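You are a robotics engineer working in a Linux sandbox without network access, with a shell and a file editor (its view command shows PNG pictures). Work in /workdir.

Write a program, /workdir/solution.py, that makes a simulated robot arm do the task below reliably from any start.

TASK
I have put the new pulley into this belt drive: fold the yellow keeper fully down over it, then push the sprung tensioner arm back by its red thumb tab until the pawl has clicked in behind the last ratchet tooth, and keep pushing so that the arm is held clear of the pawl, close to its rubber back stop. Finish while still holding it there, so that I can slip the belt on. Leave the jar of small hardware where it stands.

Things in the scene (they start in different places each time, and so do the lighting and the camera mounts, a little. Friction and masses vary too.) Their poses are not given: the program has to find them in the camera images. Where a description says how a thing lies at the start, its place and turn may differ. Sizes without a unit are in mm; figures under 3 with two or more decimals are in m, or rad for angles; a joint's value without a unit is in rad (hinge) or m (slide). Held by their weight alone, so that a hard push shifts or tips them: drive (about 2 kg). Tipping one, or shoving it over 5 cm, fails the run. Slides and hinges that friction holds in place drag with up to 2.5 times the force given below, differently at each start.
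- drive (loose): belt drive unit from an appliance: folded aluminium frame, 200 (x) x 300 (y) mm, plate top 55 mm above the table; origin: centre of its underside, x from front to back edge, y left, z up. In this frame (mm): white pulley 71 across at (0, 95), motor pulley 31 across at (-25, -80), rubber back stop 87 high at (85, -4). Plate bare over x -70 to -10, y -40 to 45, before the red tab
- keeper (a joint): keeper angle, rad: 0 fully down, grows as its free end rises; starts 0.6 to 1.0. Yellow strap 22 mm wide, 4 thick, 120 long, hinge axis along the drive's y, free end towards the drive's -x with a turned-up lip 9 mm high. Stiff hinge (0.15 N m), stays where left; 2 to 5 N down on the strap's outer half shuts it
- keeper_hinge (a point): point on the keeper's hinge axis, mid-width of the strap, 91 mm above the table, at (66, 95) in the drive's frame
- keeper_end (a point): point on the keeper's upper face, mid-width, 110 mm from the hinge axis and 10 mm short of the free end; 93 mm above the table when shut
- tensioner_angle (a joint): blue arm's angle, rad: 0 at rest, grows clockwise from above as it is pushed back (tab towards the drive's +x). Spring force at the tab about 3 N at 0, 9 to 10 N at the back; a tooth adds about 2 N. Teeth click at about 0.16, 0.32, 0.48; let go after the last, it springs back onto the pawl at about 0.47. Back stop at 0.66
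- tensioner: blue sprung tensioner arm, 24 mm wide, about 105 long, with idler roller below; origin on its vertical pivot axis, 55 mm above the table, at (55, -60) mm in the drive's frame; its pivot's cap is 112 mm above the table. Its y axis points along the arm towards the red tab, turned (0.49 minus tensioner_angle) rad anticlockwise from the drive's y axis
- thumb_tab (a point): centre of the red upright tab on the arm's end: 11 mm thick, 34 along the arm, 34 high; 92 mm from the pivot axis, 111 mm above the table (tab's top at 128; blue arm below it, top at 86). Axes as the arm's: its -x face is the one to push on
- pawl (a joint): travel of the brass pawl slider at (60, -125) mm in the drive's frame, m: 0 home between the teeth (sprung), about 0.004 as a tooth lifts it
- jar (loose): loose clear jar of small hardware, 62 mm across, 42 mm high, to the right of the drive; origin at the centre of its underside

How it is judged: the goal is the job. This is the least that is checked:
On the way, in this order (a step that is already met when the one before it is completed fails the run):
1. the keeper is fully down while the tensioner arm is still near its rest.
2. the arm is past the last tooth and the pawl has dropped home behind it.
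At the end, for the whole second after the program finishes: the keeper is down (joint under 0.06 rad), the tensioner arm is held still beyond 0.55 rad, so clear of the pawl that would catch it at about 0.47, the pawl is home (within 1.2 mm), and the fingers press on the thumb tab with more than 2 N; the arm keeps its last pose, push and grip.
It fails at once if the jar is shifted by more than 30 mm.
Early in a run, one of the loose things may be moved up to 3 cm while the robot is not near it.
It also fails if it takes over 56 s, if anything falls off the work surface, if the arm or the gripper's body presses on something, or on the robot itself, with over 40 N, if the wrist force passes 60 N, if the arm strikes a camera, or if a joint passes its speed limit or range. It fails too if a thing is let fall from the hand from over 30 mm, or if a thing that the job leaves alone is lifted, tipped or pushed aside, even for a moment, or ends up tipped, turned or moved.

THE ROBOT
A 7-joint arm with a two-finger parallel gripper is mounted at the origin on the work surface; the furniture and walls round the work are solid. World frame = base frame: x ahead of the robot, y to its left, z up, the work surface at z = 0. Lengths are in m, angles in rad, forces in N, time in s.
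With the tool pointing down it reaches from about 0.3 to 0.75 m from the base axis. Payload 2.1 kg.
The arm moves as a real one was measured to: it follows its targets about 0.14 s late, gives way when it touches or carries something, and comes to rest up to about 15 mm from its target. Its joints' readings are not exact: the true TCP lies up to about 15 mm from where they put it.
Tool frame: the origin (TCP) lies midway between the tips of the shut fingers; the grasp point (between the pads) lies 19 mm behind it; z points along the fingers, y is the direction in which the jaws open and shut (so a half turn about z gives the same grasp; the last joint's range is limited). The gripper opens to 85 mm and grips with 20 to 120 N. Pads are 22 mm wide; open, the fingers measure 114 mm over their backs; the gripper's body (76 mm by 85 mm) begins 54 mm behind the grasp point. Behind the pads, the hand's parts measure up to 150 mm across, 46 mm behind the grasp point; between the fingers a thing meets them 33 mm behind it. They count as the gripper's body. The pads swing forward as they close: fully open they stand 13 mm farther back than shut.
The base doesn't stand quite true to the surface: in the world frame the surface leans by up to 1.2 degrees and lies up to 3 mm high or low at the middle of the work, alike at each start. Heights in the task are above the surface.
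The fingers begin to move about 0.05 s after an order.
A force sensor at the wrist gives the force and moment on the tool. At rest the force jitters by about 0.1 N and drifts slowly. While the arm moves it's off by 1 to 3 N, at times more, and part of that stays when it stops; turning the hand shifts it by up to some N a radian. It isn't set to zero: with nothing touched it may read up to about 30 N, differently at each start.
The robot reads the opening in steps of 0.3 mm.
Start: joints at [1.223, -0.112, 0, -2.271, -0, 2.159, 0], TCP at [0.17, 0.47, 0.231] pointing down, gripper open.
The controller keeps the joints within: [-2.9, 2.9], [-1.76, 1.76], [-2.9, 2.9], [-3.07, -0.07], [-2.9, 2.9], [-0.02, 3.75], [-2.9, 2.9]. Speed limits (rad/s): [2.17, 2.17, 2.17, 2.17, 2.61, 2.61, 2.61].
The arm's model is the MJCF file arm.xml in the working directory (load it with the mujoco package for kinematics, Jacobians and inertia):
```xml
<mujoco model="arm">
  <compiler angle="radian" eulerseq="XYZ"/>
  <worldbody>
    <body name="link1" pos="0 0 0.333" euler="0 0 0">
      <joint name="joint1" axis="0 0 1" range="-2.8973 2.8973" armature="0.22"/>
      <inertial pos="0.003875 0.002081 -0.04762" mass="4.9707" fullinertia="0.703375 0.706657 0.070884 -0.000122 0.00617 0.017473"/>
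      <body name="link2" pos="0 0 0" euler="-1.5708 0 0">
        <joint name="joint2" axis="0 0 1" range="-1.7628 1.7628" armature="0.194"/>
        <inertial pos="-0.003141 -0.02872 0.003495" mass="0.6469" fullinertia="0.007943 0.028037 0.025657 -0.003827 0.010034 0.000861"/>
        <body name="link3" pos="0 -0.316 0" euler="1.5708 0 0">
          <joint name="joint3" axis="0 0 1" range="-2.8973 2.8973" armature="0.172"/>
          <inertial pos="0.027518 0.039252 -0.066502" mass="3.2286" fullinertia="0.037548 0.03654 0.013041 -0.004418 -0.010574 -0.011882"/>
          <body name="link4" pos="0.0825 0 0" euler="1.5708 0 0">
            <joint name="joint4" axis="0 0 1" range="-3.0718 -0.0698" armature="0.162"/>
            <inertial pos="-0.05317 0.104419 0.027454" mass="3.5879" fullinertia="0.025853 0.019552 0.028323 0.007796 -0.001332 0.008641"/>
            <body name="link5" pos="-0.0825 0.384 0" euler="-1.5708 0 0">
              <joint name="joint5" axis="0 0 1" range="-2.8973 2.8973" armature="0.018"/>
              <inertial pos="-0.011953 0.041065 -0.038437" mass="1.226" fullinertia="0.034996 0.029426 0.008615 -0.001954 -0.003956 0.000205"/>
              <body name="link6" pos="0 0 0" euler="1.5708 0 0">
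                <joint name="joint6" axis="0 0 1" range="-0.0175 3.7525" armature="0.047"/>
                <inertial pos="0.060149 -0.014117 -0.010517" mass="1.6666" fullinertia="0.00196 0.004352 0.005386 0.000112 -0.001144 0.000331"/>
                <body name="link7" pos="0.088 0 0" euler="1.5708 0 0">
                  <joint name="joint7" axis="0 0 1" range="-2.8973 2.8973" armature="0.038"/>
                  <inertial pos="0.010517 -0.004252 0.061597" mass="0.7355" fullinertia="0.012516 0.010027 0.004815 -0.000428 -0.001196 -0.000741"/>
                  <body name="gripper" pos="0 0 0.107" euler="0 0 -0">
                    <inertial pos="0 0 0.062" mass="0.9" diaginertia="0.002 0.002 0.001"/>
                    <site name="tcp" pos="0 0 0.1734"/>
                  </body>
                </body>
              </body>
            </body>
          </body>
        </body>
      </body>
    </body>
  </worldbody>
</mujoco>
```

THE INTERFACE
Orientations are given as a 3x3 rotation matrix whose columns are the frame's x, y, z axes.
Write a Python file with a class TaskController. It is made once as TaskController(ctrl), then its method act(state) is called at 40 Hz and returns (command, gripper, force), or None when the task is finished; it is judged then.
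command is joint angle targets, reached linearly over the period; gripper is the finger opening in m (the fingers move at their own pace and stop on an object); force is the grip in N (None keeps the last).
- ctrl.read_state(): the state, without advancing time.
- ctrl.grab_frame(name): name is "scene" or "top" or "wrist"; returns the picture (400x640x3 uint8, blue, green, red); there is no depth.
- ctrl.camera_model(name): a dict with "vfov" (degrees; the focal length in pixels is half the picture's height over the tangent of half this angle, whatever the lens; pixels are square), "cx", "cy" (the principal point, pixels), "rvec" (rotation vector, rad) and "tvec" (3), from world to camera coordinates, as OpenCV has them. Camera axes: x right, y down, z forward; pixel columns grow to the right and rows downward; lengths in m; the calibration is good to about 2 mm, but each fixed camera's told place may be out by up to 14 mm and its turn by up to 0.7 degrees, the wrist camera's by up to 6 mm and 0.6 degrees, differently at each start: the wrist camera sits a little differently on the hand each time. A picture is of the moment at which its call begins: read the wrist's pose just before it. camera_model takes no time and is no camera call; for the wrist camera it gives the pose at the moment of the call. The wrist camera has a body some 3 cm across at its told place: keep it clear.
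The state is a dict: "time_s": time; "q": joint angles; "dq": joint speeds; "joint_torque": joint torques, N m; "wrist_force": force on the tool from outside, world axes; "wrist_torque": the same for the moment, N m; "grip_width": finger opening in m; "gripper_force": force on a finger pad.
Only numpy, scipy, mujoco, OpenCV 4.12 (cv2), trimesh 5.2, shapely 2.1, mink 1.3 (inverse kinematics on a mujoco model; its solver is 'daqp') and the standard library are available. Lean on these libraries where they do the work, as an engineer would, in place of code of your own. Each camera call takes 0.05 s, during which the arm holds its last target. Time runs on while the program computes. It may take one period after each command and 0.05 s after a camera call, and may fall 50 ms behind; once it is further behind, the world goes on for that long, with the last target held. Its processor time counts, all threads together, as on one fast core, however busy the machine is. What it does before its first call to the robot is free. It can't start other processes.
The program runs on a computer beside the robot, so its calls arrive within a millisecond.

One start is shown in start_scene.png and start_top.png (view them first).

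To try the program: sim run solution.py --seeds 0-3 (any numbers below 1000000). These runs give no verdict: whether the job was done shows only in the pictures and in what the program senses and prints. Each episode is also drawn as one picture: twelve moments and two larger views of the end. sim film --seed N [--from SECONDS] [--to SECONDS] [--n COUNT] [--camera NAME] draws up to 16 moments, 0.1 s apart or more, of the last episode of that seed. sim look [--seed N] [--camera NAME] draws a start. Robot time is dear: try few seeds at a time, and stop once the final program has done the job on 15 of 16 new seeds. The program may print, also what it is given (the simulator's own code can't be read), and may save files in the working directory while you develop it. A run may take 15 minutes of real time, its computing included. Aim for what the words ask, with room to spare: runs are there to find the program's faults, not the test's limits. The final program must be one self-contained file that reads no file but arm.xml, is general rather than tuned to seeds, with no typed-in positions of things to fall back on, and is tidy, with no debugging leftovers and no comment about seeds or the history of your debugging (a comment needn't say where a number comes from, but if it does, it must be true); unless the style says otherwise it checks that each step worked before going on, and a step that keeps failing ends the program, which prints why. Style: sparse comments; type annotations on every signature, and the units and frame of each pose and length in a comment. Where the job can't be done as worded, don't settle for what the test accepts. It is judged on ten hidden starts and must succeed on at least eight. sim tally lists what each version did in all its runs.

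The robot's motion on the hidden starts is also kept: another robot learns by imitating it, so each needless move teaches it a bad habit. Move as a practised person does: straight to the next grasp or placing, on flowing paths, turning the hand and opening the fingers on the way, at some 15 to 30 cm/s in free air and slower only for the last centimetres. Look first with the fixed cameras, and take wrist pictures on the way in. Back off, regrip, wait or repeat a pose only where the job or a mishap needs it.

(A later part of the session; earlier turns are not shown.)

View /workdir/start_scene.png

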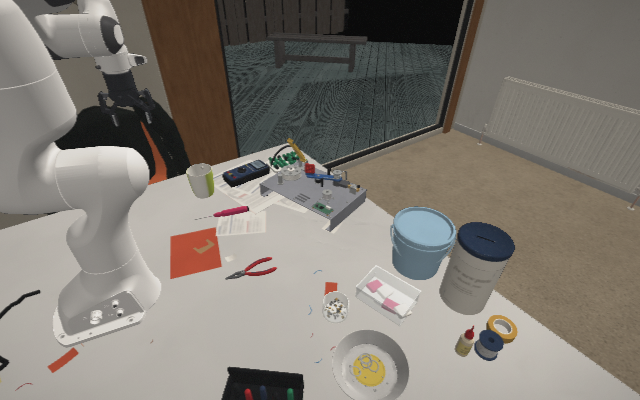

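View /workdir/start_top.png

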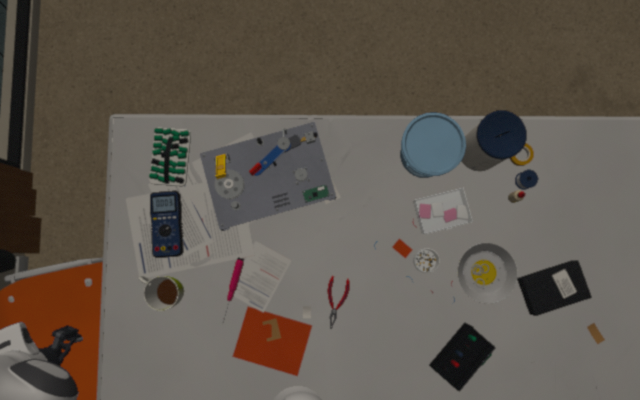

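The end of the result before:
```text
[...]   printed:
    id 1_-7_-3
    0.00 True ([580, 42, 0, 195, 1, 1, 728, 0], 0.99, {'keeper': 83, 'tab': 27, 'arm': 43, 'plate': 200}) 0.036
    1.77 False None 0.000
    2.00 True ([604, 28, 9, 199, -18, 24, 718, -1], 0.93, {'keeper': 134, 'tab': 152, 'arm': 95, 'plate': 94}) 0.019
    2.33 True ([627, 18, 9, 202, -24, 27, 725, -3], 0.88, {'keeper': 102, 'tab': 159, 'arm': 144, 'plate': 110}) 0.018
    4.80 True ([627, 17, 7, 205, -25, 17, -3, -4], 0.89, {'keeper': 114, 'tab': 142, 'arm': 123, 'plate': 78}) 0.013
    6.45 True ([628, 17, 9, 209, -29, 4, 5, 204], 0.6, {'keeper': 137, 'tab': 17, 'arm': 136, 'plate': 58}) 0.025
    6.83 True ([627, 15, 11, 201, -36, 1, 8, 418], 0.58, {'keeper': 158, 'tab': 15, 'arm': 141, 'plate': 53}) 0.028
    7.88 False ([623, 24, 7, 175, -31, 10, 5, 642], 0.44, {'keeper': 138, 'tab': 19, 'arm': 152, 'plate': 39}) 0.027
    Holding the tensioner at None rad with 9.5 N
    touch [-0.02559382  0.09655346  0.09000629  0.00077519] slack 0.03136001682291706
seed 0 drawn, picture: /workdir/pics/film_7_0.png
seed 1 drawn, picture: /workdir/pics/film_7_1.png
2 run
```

```bash
cd /workdir; python plot.py 4_7_-12; cp m.png m0.png; python plot.py 1_-7_-3
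```

View /workdir/m0.png

View /workdir/m.png

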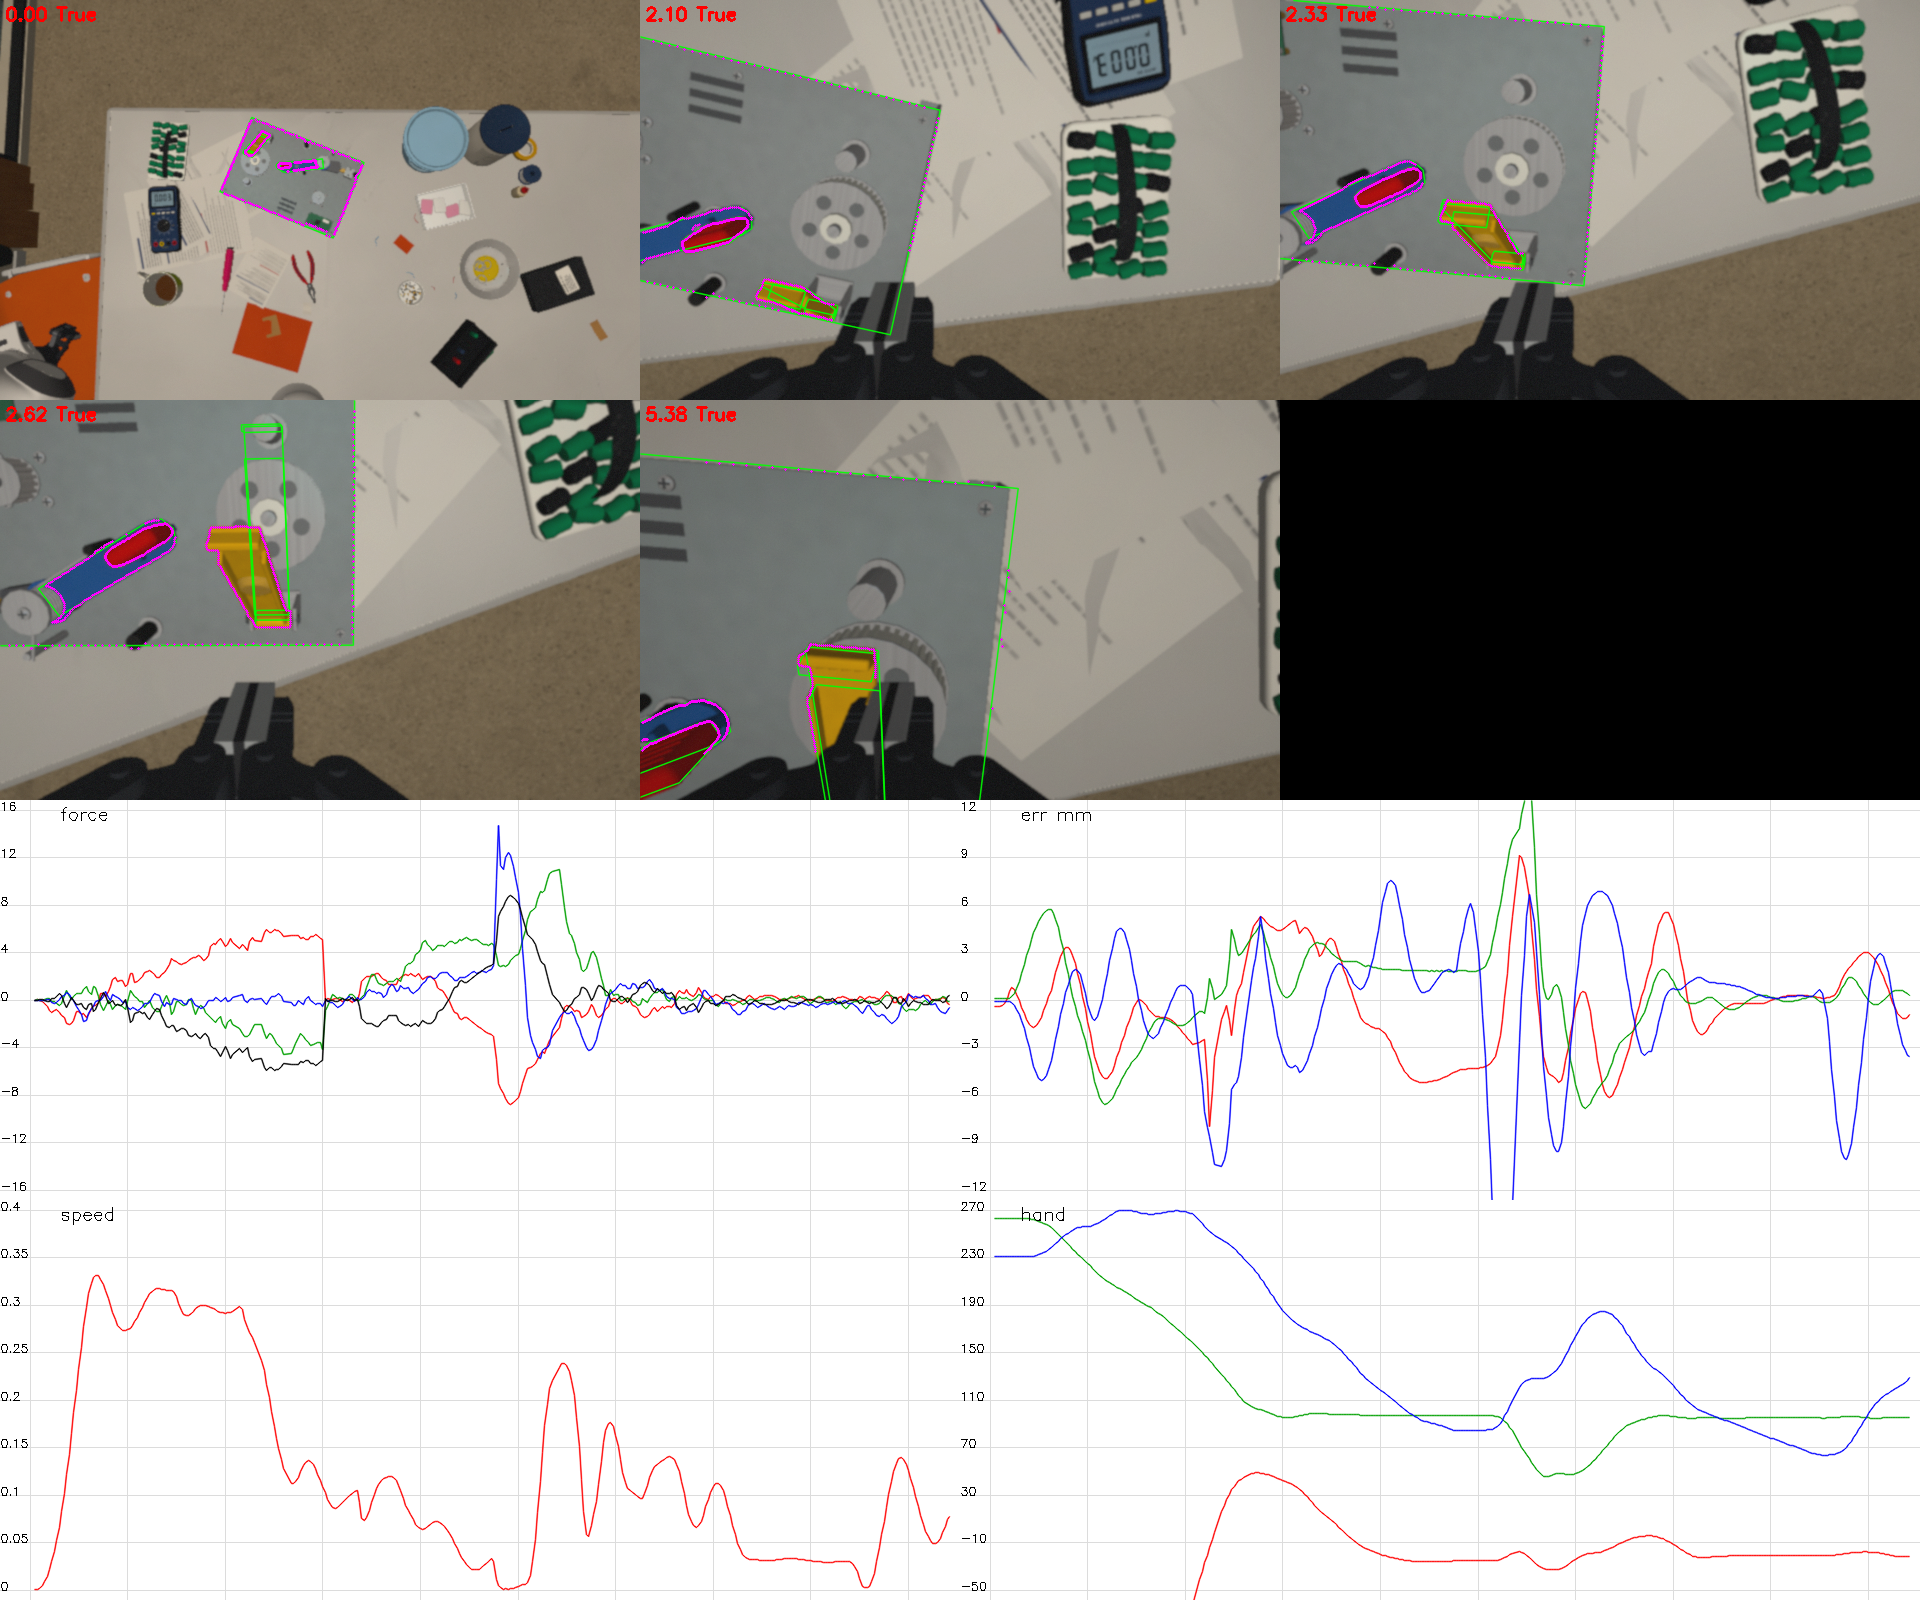

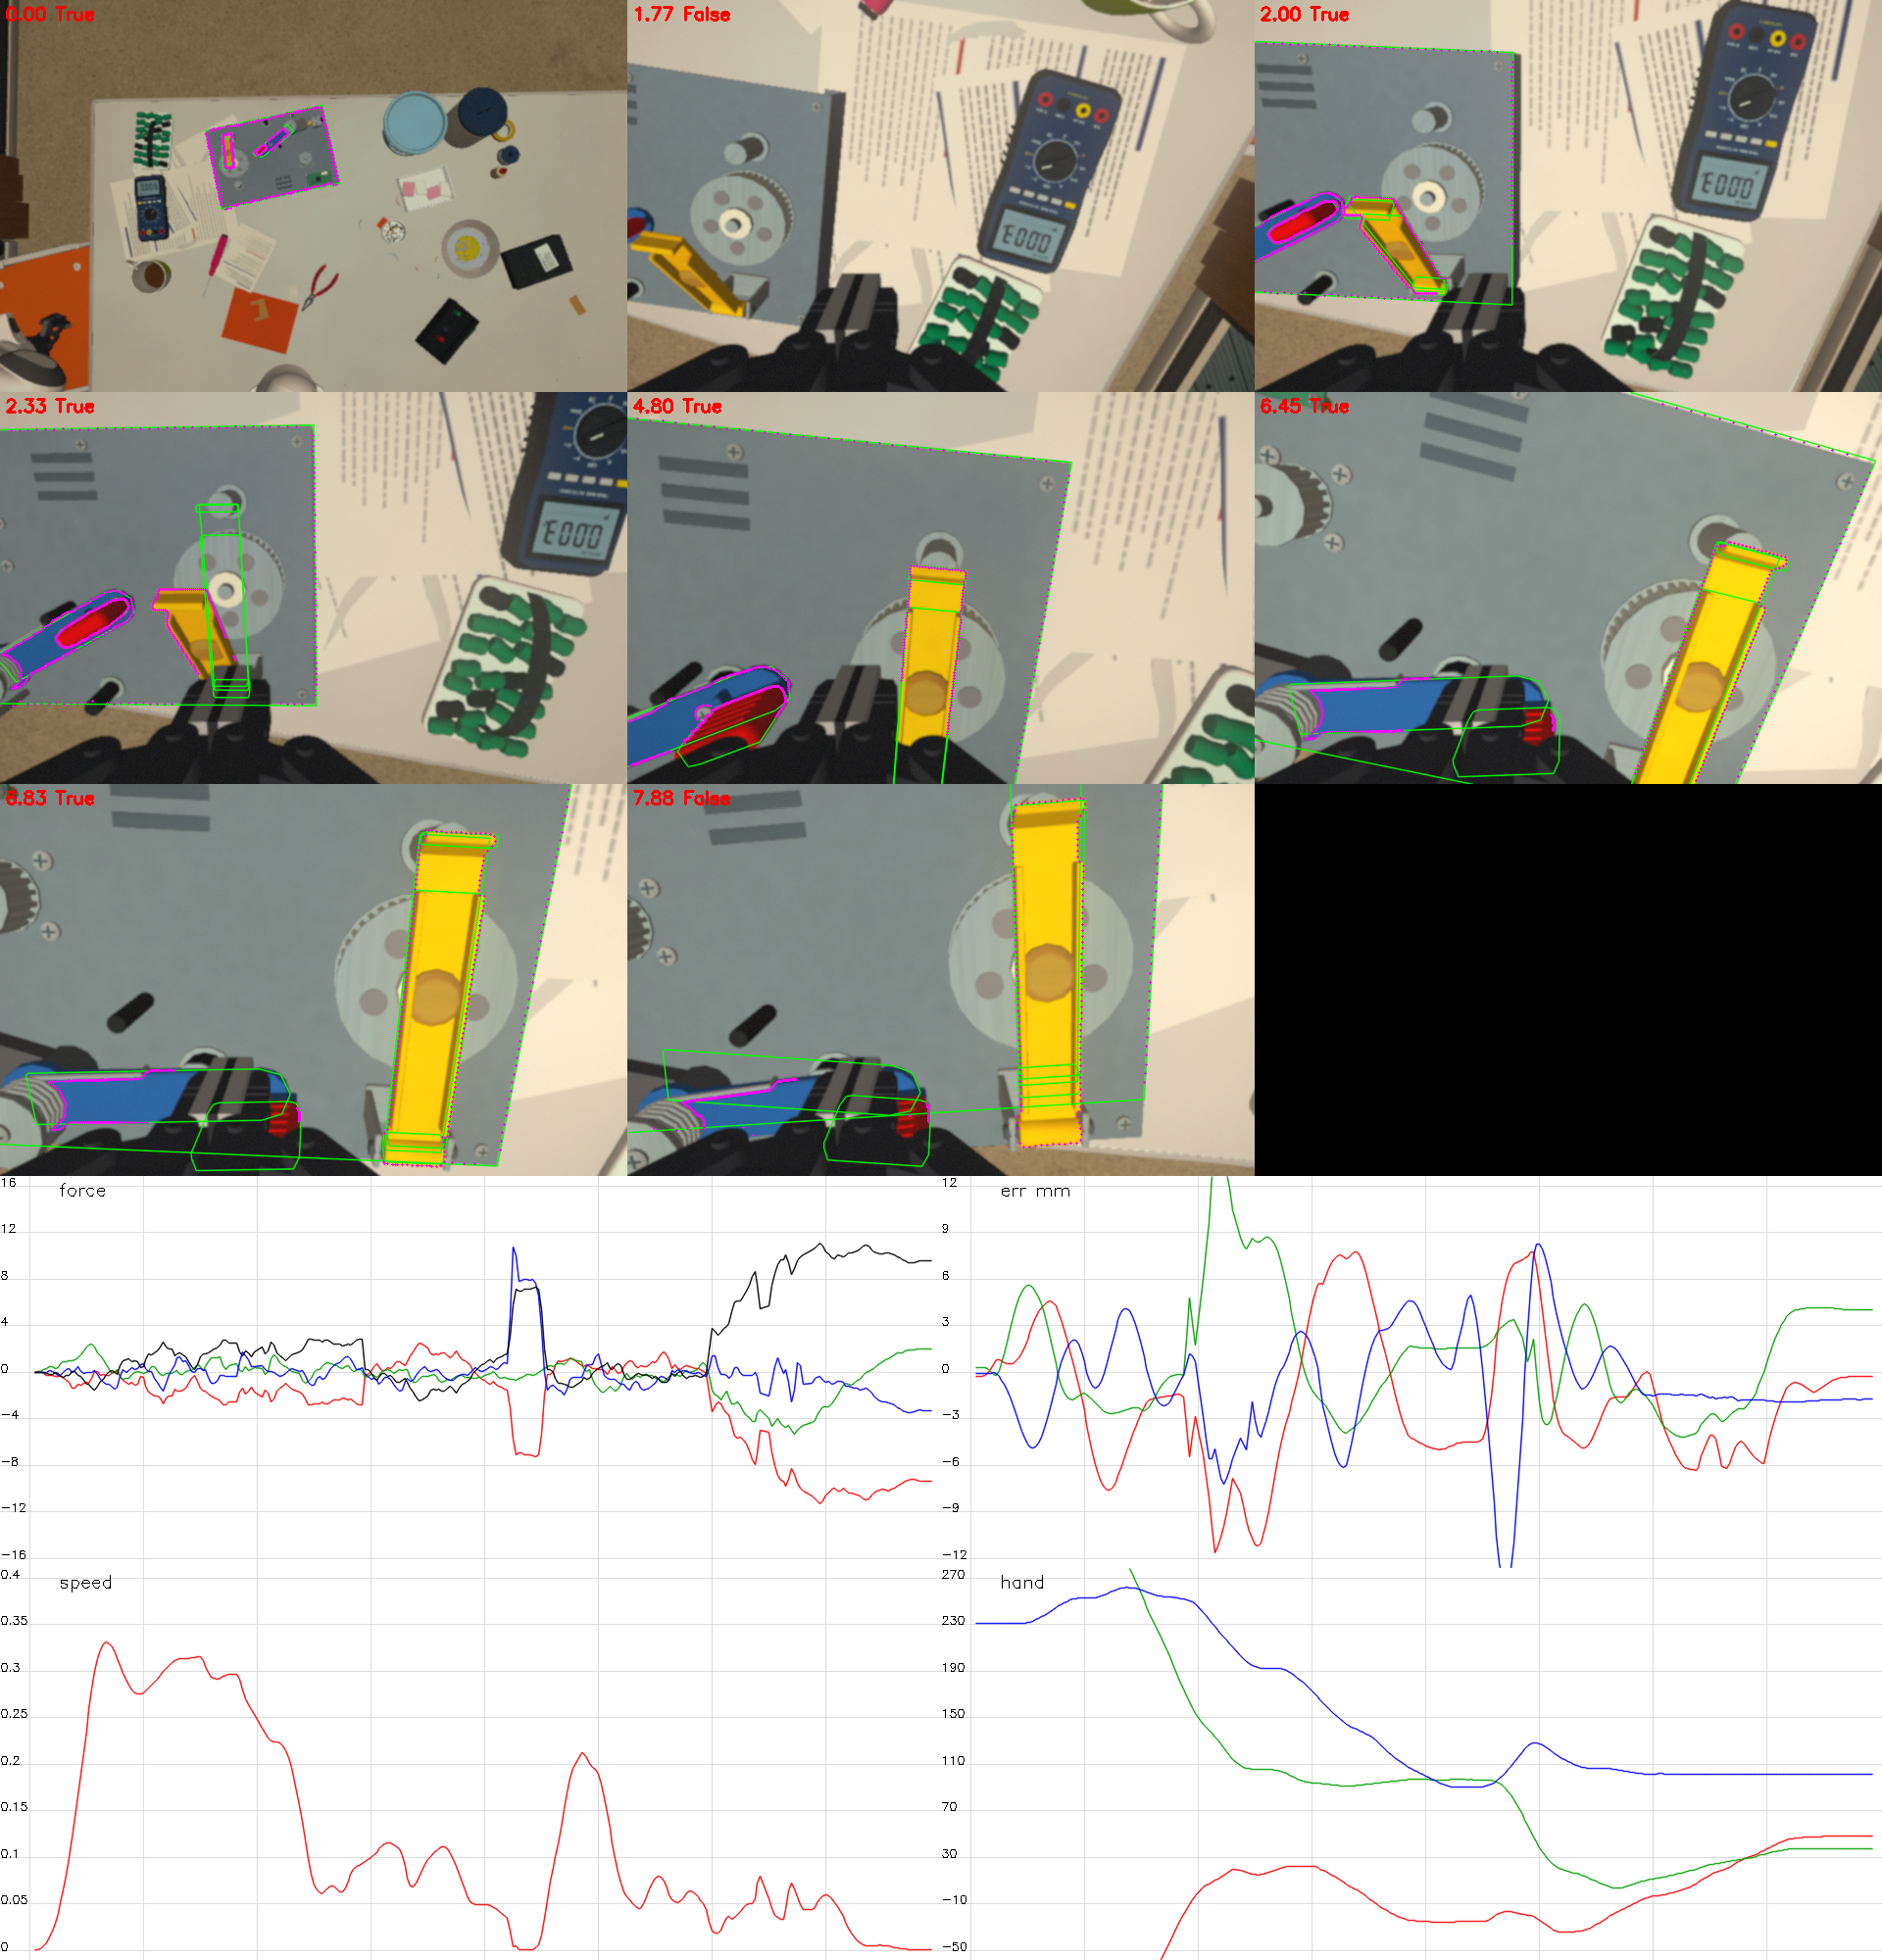

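```bash
cd /workdir; cat > t.py <<'E'
import pickle,numpy as np,solution as S
log,pics=pickle.load(open('d/r_1_-7_-3.pkl','rb'))
np.set_printoptions(suppress=True,precision=1,linewidth=200)
for p in pics[-3:]:
    c=S.Camera.__new__(S.Camera); vars(c).update(p['cam']); P=S.Picture(p['img'],c,True)
    for dx in (0,.015):
      g=p['guess'].copy(); g[0]+=dx; g[7]-=dx/.092
      r=P.fit(g,np.array([.02,.02,.002,.05,.01,.01,.02,.2]),True); print(p['t'],None if r is None else r*1e3)
for l in log:
    if l['t']>5.8: print(round(l['t'],2),round(S.tab_angle(l['hand']),3),l['F'],round(l['push'],1))
E
python t.py
cat > id.py <<'E'
import pickle,glob,numpy as np,mujoco
np.set_printoptions(suppress=True,precision=2,linewidth=200)
m=mujoco.MjModel.from_xml_path('arm.xml'); d=mujoco.MjData(m)
from scipy.signal import savgol_filter as sg
for delay in (0,.0125,.025,.04,.06):
  A=[];b=[]
  for f in glob.glob('d/p_*.pkl'):
    _,_,log=pickle.load(open(f,'rb'))
    t=np.array([s['time_s'] for s,_ in log]); t[0]=.15; q=np.array([s['q'] for s,_ in log]); dq=np.array([s['dq'] for s,_ in log]); tau=np.array([s['joint_torque'] for s,_ in log]); c=np.array([c for _,c in log])
    C=np.array([np.interp(t-delay,t+.025,x) for x in c.T]).T; ddq=np.gradient(sg(dq,5,2,axis=0),t,axis=0)
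    for i in range(3,len(t)-3):
        d.qpos[:]=q[i]; d.qvel[:]=dq[i]; mujoco.mj_forward(m,d); J=np.zeros((6,7)); mujoco.mj_jacSite(m,d,J[:3],J[3:],0); M=np.zeros((7,7)); mujoco.mj_fullM(m,M,d.qM) if hasattr(d,'qM') and False else None
        Mq=np.zeros(7); mujoco.mj_mulM(m,d,Mq,ddq[i])
        Jf=np.zeros((6,7)); mujoco.mj_jacBody(m,d,Jf[:3],Jf[3:],m.body('gripper').id)
        e=C[i]-q[i]; v=dq[i]; J=Jf
        A.append(np.c_[np.diag(e),-np.diag(v),J[:3].T@J[:3]@e,J[3:].T@J[3:]@e,-J[:3].T@J[:3]@v,-J[3:].T@J[3:]@v,np.eye(7)]); b.append(tau[i]-d.qfrc_bias)
  A=np.vstack(A); b=np.concatenate(b); x=np.linalg.lstsq(A,b,rcond=None)[0]; print(delay,x,(A@x-b).reshape(-1,7).std(0),b.reshape(-1,7).std(0))
E
python id.py
```

View /workdir/pics/film_7_1.png

```text
6.45 [627.1  17.3   7.9 208.4 -28.6   6.    4.8 243.3]
6.45 [628.4  17.2   8.4 212.  -23.3   5.6   7.7 176.5]
6.825 [627.4  15.9   9.5 201.5 -36.    3.1   2.6 427.7]
6.825 [630.1  17.1   8.  207.6 -24.9   6.6   7.1 359.2]
7.875 [625.2  24.8   6.5 173.8 -29.1  10.1  -2.5 402.4]
7.875 [645.9  27.4   9.3 185.5 -18.6   6.7   9.5 370.8]
5.83 -0.108 [ 0.4  0.1 -0.1] -0.4
5.85 -0.092 [ 0.3  0.2 -0.1] -0.3
5.88 -0.077 [ 0.3  0.3 -0. ] -0.4
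5.9 -0.062 [ 0.2  0.6 -0.1] -0.5
5.92 -0.049 [ 0.   0.8 -0.3] -0.4
5.95 -0.036 [-0.1  0.5 -0.4] -0.1
5.97 -0.025 [-1.8 -0.3  0.3] 1.8
6.0 -0.02 [-3.4 -1.5  1.4] 3.7
6.03 -0.015 [-2.9 -2.   1.4] 3.5
6.05 -0.011 [-2.6 -2.1  0.3] 3.2
6.08 -0.006 [-2.7 -2.4 -0.2] 3.4
6.1 0.001 [-3.3 -2.  -0.2] 3.7
6.12 0.01 [-3.5 -1.7 -0.3] 3.9
6.15 0.02 [-3.7 -2.1 -0.5] 4.2
6.17 0.029 [-4.6 -2.8 -0.3] 5.2
6.2 0.038 [-5.5 -2.7  0.4] 6.0
6.22 0.048 [-5.6 -2.6  0.4] 6.1
6.25 0.058 [-5.6 -2.9 -0.2] 6.1
6.28 0.07 [-5.9 -3.4 -0.3] 6.5
6.3 0.083 [-6.2 -3.8 -0.3] 6.9
6.33 0.096 [-6.8 -3.9 -0.3] 7.5
6.35 0.11 [-7.5 -4.2 -0.3] 8.2
6.38 0.123 [-8.  -4.2 -0.1] 8.6
6.4 0.139 [-7.  -3.5 -0.4] 7.5
6.42 0.162 [-5.  -3.2 -1.8] 5.5
6.5 0.218 [-5.2 -4.  -2.1] 5.7
6.53 0.232 [-6.9 -4.7 -0.8] 7.4
6.55 0.242 [-8.  -4.3  0.5] 8.4
6.58 0.252 [-8.9 -4.   1.3] 9.2
6.6 0.261 [-9.3 -4.4  0.5] 9.6
6.62 0.27 [-9.4 -4.7 -0.2] 9.7
6.65 0.279 [-9.8 -4.7  0.2] 10.1
6.67 0.294 [-9.3 -4.6 -0.9] 9.4
6.7 0.314 [-8.3 -5.  -2.6] 8.4
6.72 0.333 [-8.8 -5.4 -1.5] 8.9
6.75 0.349 [-9.6 -5.   0.8] 9.6
6.78 0.364 [-10.   -4.8   0.5] 9.9
6.8 0.376 [-10.2  -4.6  -1. ] 10.1
6.88 0.41 [-10.7  -4.3  -0.9] 10.5
6.9 0.421 [-10.9  -4.2  -0.5] 10.7
6.92 0.434 [-11.1  -3.8  -0.4] 10.8
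6.95 0.447 [-11.3  -3.3  -0.4] 11.1
6.97 0.462 [-11.   -2.9  -0.7] 10.8
7.0 0.477 [-10.6  -3.   -0.9] 10.3
7.03 0.492 [-10.4  -3.   -0.8] 10.1
7.05 0.506 [-10.1  -2.7  -1. ] 9.8
7.08 0.52 [-10.   -2.4  -1. ] 9.7
7.1 0.532 [-10.3  -1.9  -0.8] 10.0
7.12 0.543 [-10.2  -1.6  -0.8] 10.0
7.15 0.553 [-10.   -1.2  -0.9] 9.9
7.17 0.561 [-10.1  -1.   -1.2] 10.0
7.2 0.568 [-10.4  -1.1  -1.2] 10.2
7.22 0.573 [-10.4  -1.1  -1.3] 10.2
7.25 0.577 [-10.5  -1.   -1.4] 10.3
7.28 0.58 [-10.6  -0.7  -1.4] 10.4
7.3 0.582 [-10.7  -0.6  -1.5] 10.5
7.33 0.584 [-10.9  -0.3  -1.5] 10.8
7.35 0.585 [-11.   -0.1  -1.4] 10.9
7.38 0.586 [-10.9   0.1  -1.6] 10.8
7.4 0.588 [-10.6   0.2  -1.8] 10.5
7.42 0.589 [-10.4   0.3  -2.1] 10.4
7.45 0.59 [-10.2   0.5  -2.3] 10.2
7.47 0.592 [-10.1   0.7  -2.5] 10.1
7.5 0.593 [-10.1   0.9  -2.6] 10.1
7.53 0.594 [-10.2   1.1  -2.6] 10.2
7.55 0.595 [-10.2   1.2  -2.7] 10.3
7.58 0.596 [-10.1   1.3  -2.7] 10.2
7.6 0.597 [-10.    1.5  -2.8] 10.1
7.62 0.598 [-9.8  1.6 -3. ] 9.9
7.65 0.598 [-9.7  1.7 -3.2] 9.8
7.67 0.598 [-9.5  1.7 -3.3] 9.6
7.7 0.599 [-9.4  1.8 -3.4] 9.5
7.72 0.599 [-9.3  1.9 -3.5] 9.4
7.75 0.599 [-9.2  1.9 -3.5] 9.4
7.78 0.599 [-9.3  1.9 -3.4] 9.4
7.8 0.599 [-9.3  2.  -3.3] 9.5
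7.83 0.599 [-9.4  2.  -3.3] 9.5
7.85 0.599 [-9.4  2.  -3.3] 9.5
7.92 0.599 [-9.4  2.  -3.4] 9.5
0 [ 38.73  28.63  39.89  22.58  36.01  22.9   13.67   6.15   5.69   6.9    4.89   4.12   2.25   1.37 320.91   8.81  35.1    1.66  -0.45  -0.5   -0.43  -0.05   0.01  -0.03   0.02] [0.19 0.13 0.17 0.16 0.1  0.06 0.08] [0.84 1.58 0.67 0.97 0.75 0.35 0.35]
0.0125 [ 38.53  29.48  44.1   24.35  36.24  24.18  12.61   5.62   6.01   6.71   5.12   3.7    2.23   1.22 359.01  10.88  36.18   1.74  -0.43  -0.39  -0.44  -0.09   0.    -0.03   0.  ] [0.15 0.09 0.14 0.1  0.06 0.04 0.05] [0.84 1.58 0.67 0.97 0.75 0.35 0.35]
0.025 [ 37.4   30.19  48.52  25.62  36.01  25.26  11.28   4.91   6.33   6.33   5.19   3.19   2.14   1.06 401.43  13.19  37.     1.8   -0.42  -0.28  -0.44  -0.13  -0.01  -0.04  -0.01] [0.12 0.09 0.11 0.09 0.02 0.03 0.02] [0.84 1.58 0.67 0.97 0.75 0.35 0.35]
0.04 [ 35.22  31.41  52.77  25.99  35.44  26.11   9.77   3.91   6.7    5.56   4.95   2.5    1.91   0.88 446.86  15.58  36.22   1.76  -0.43  -0.15  -0.45  -0.18  -0.02  -0.04  -0.03] [0.12 0.15 0.11 0.17 0.04 0.03 0.03] [0.84 1.58 0.67 0.97 0.75 0.35 0.35]
0.06 [ 30.86  33.4   56.86  23.97  34.4   26.66   7.96   2.39   7.12   4.03   4.09   1.56   1.49   0.66 496.94  18.11  32.69   1.56  -0.46  -0.    -0.46  -0.24  -0.04  -0.05  -0.05] [0.21 0.27 0.17 0.32 0.1  0.06 0.06] [0.84 1.58 0.67 0.97 0.75 0.35 0.35]
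```

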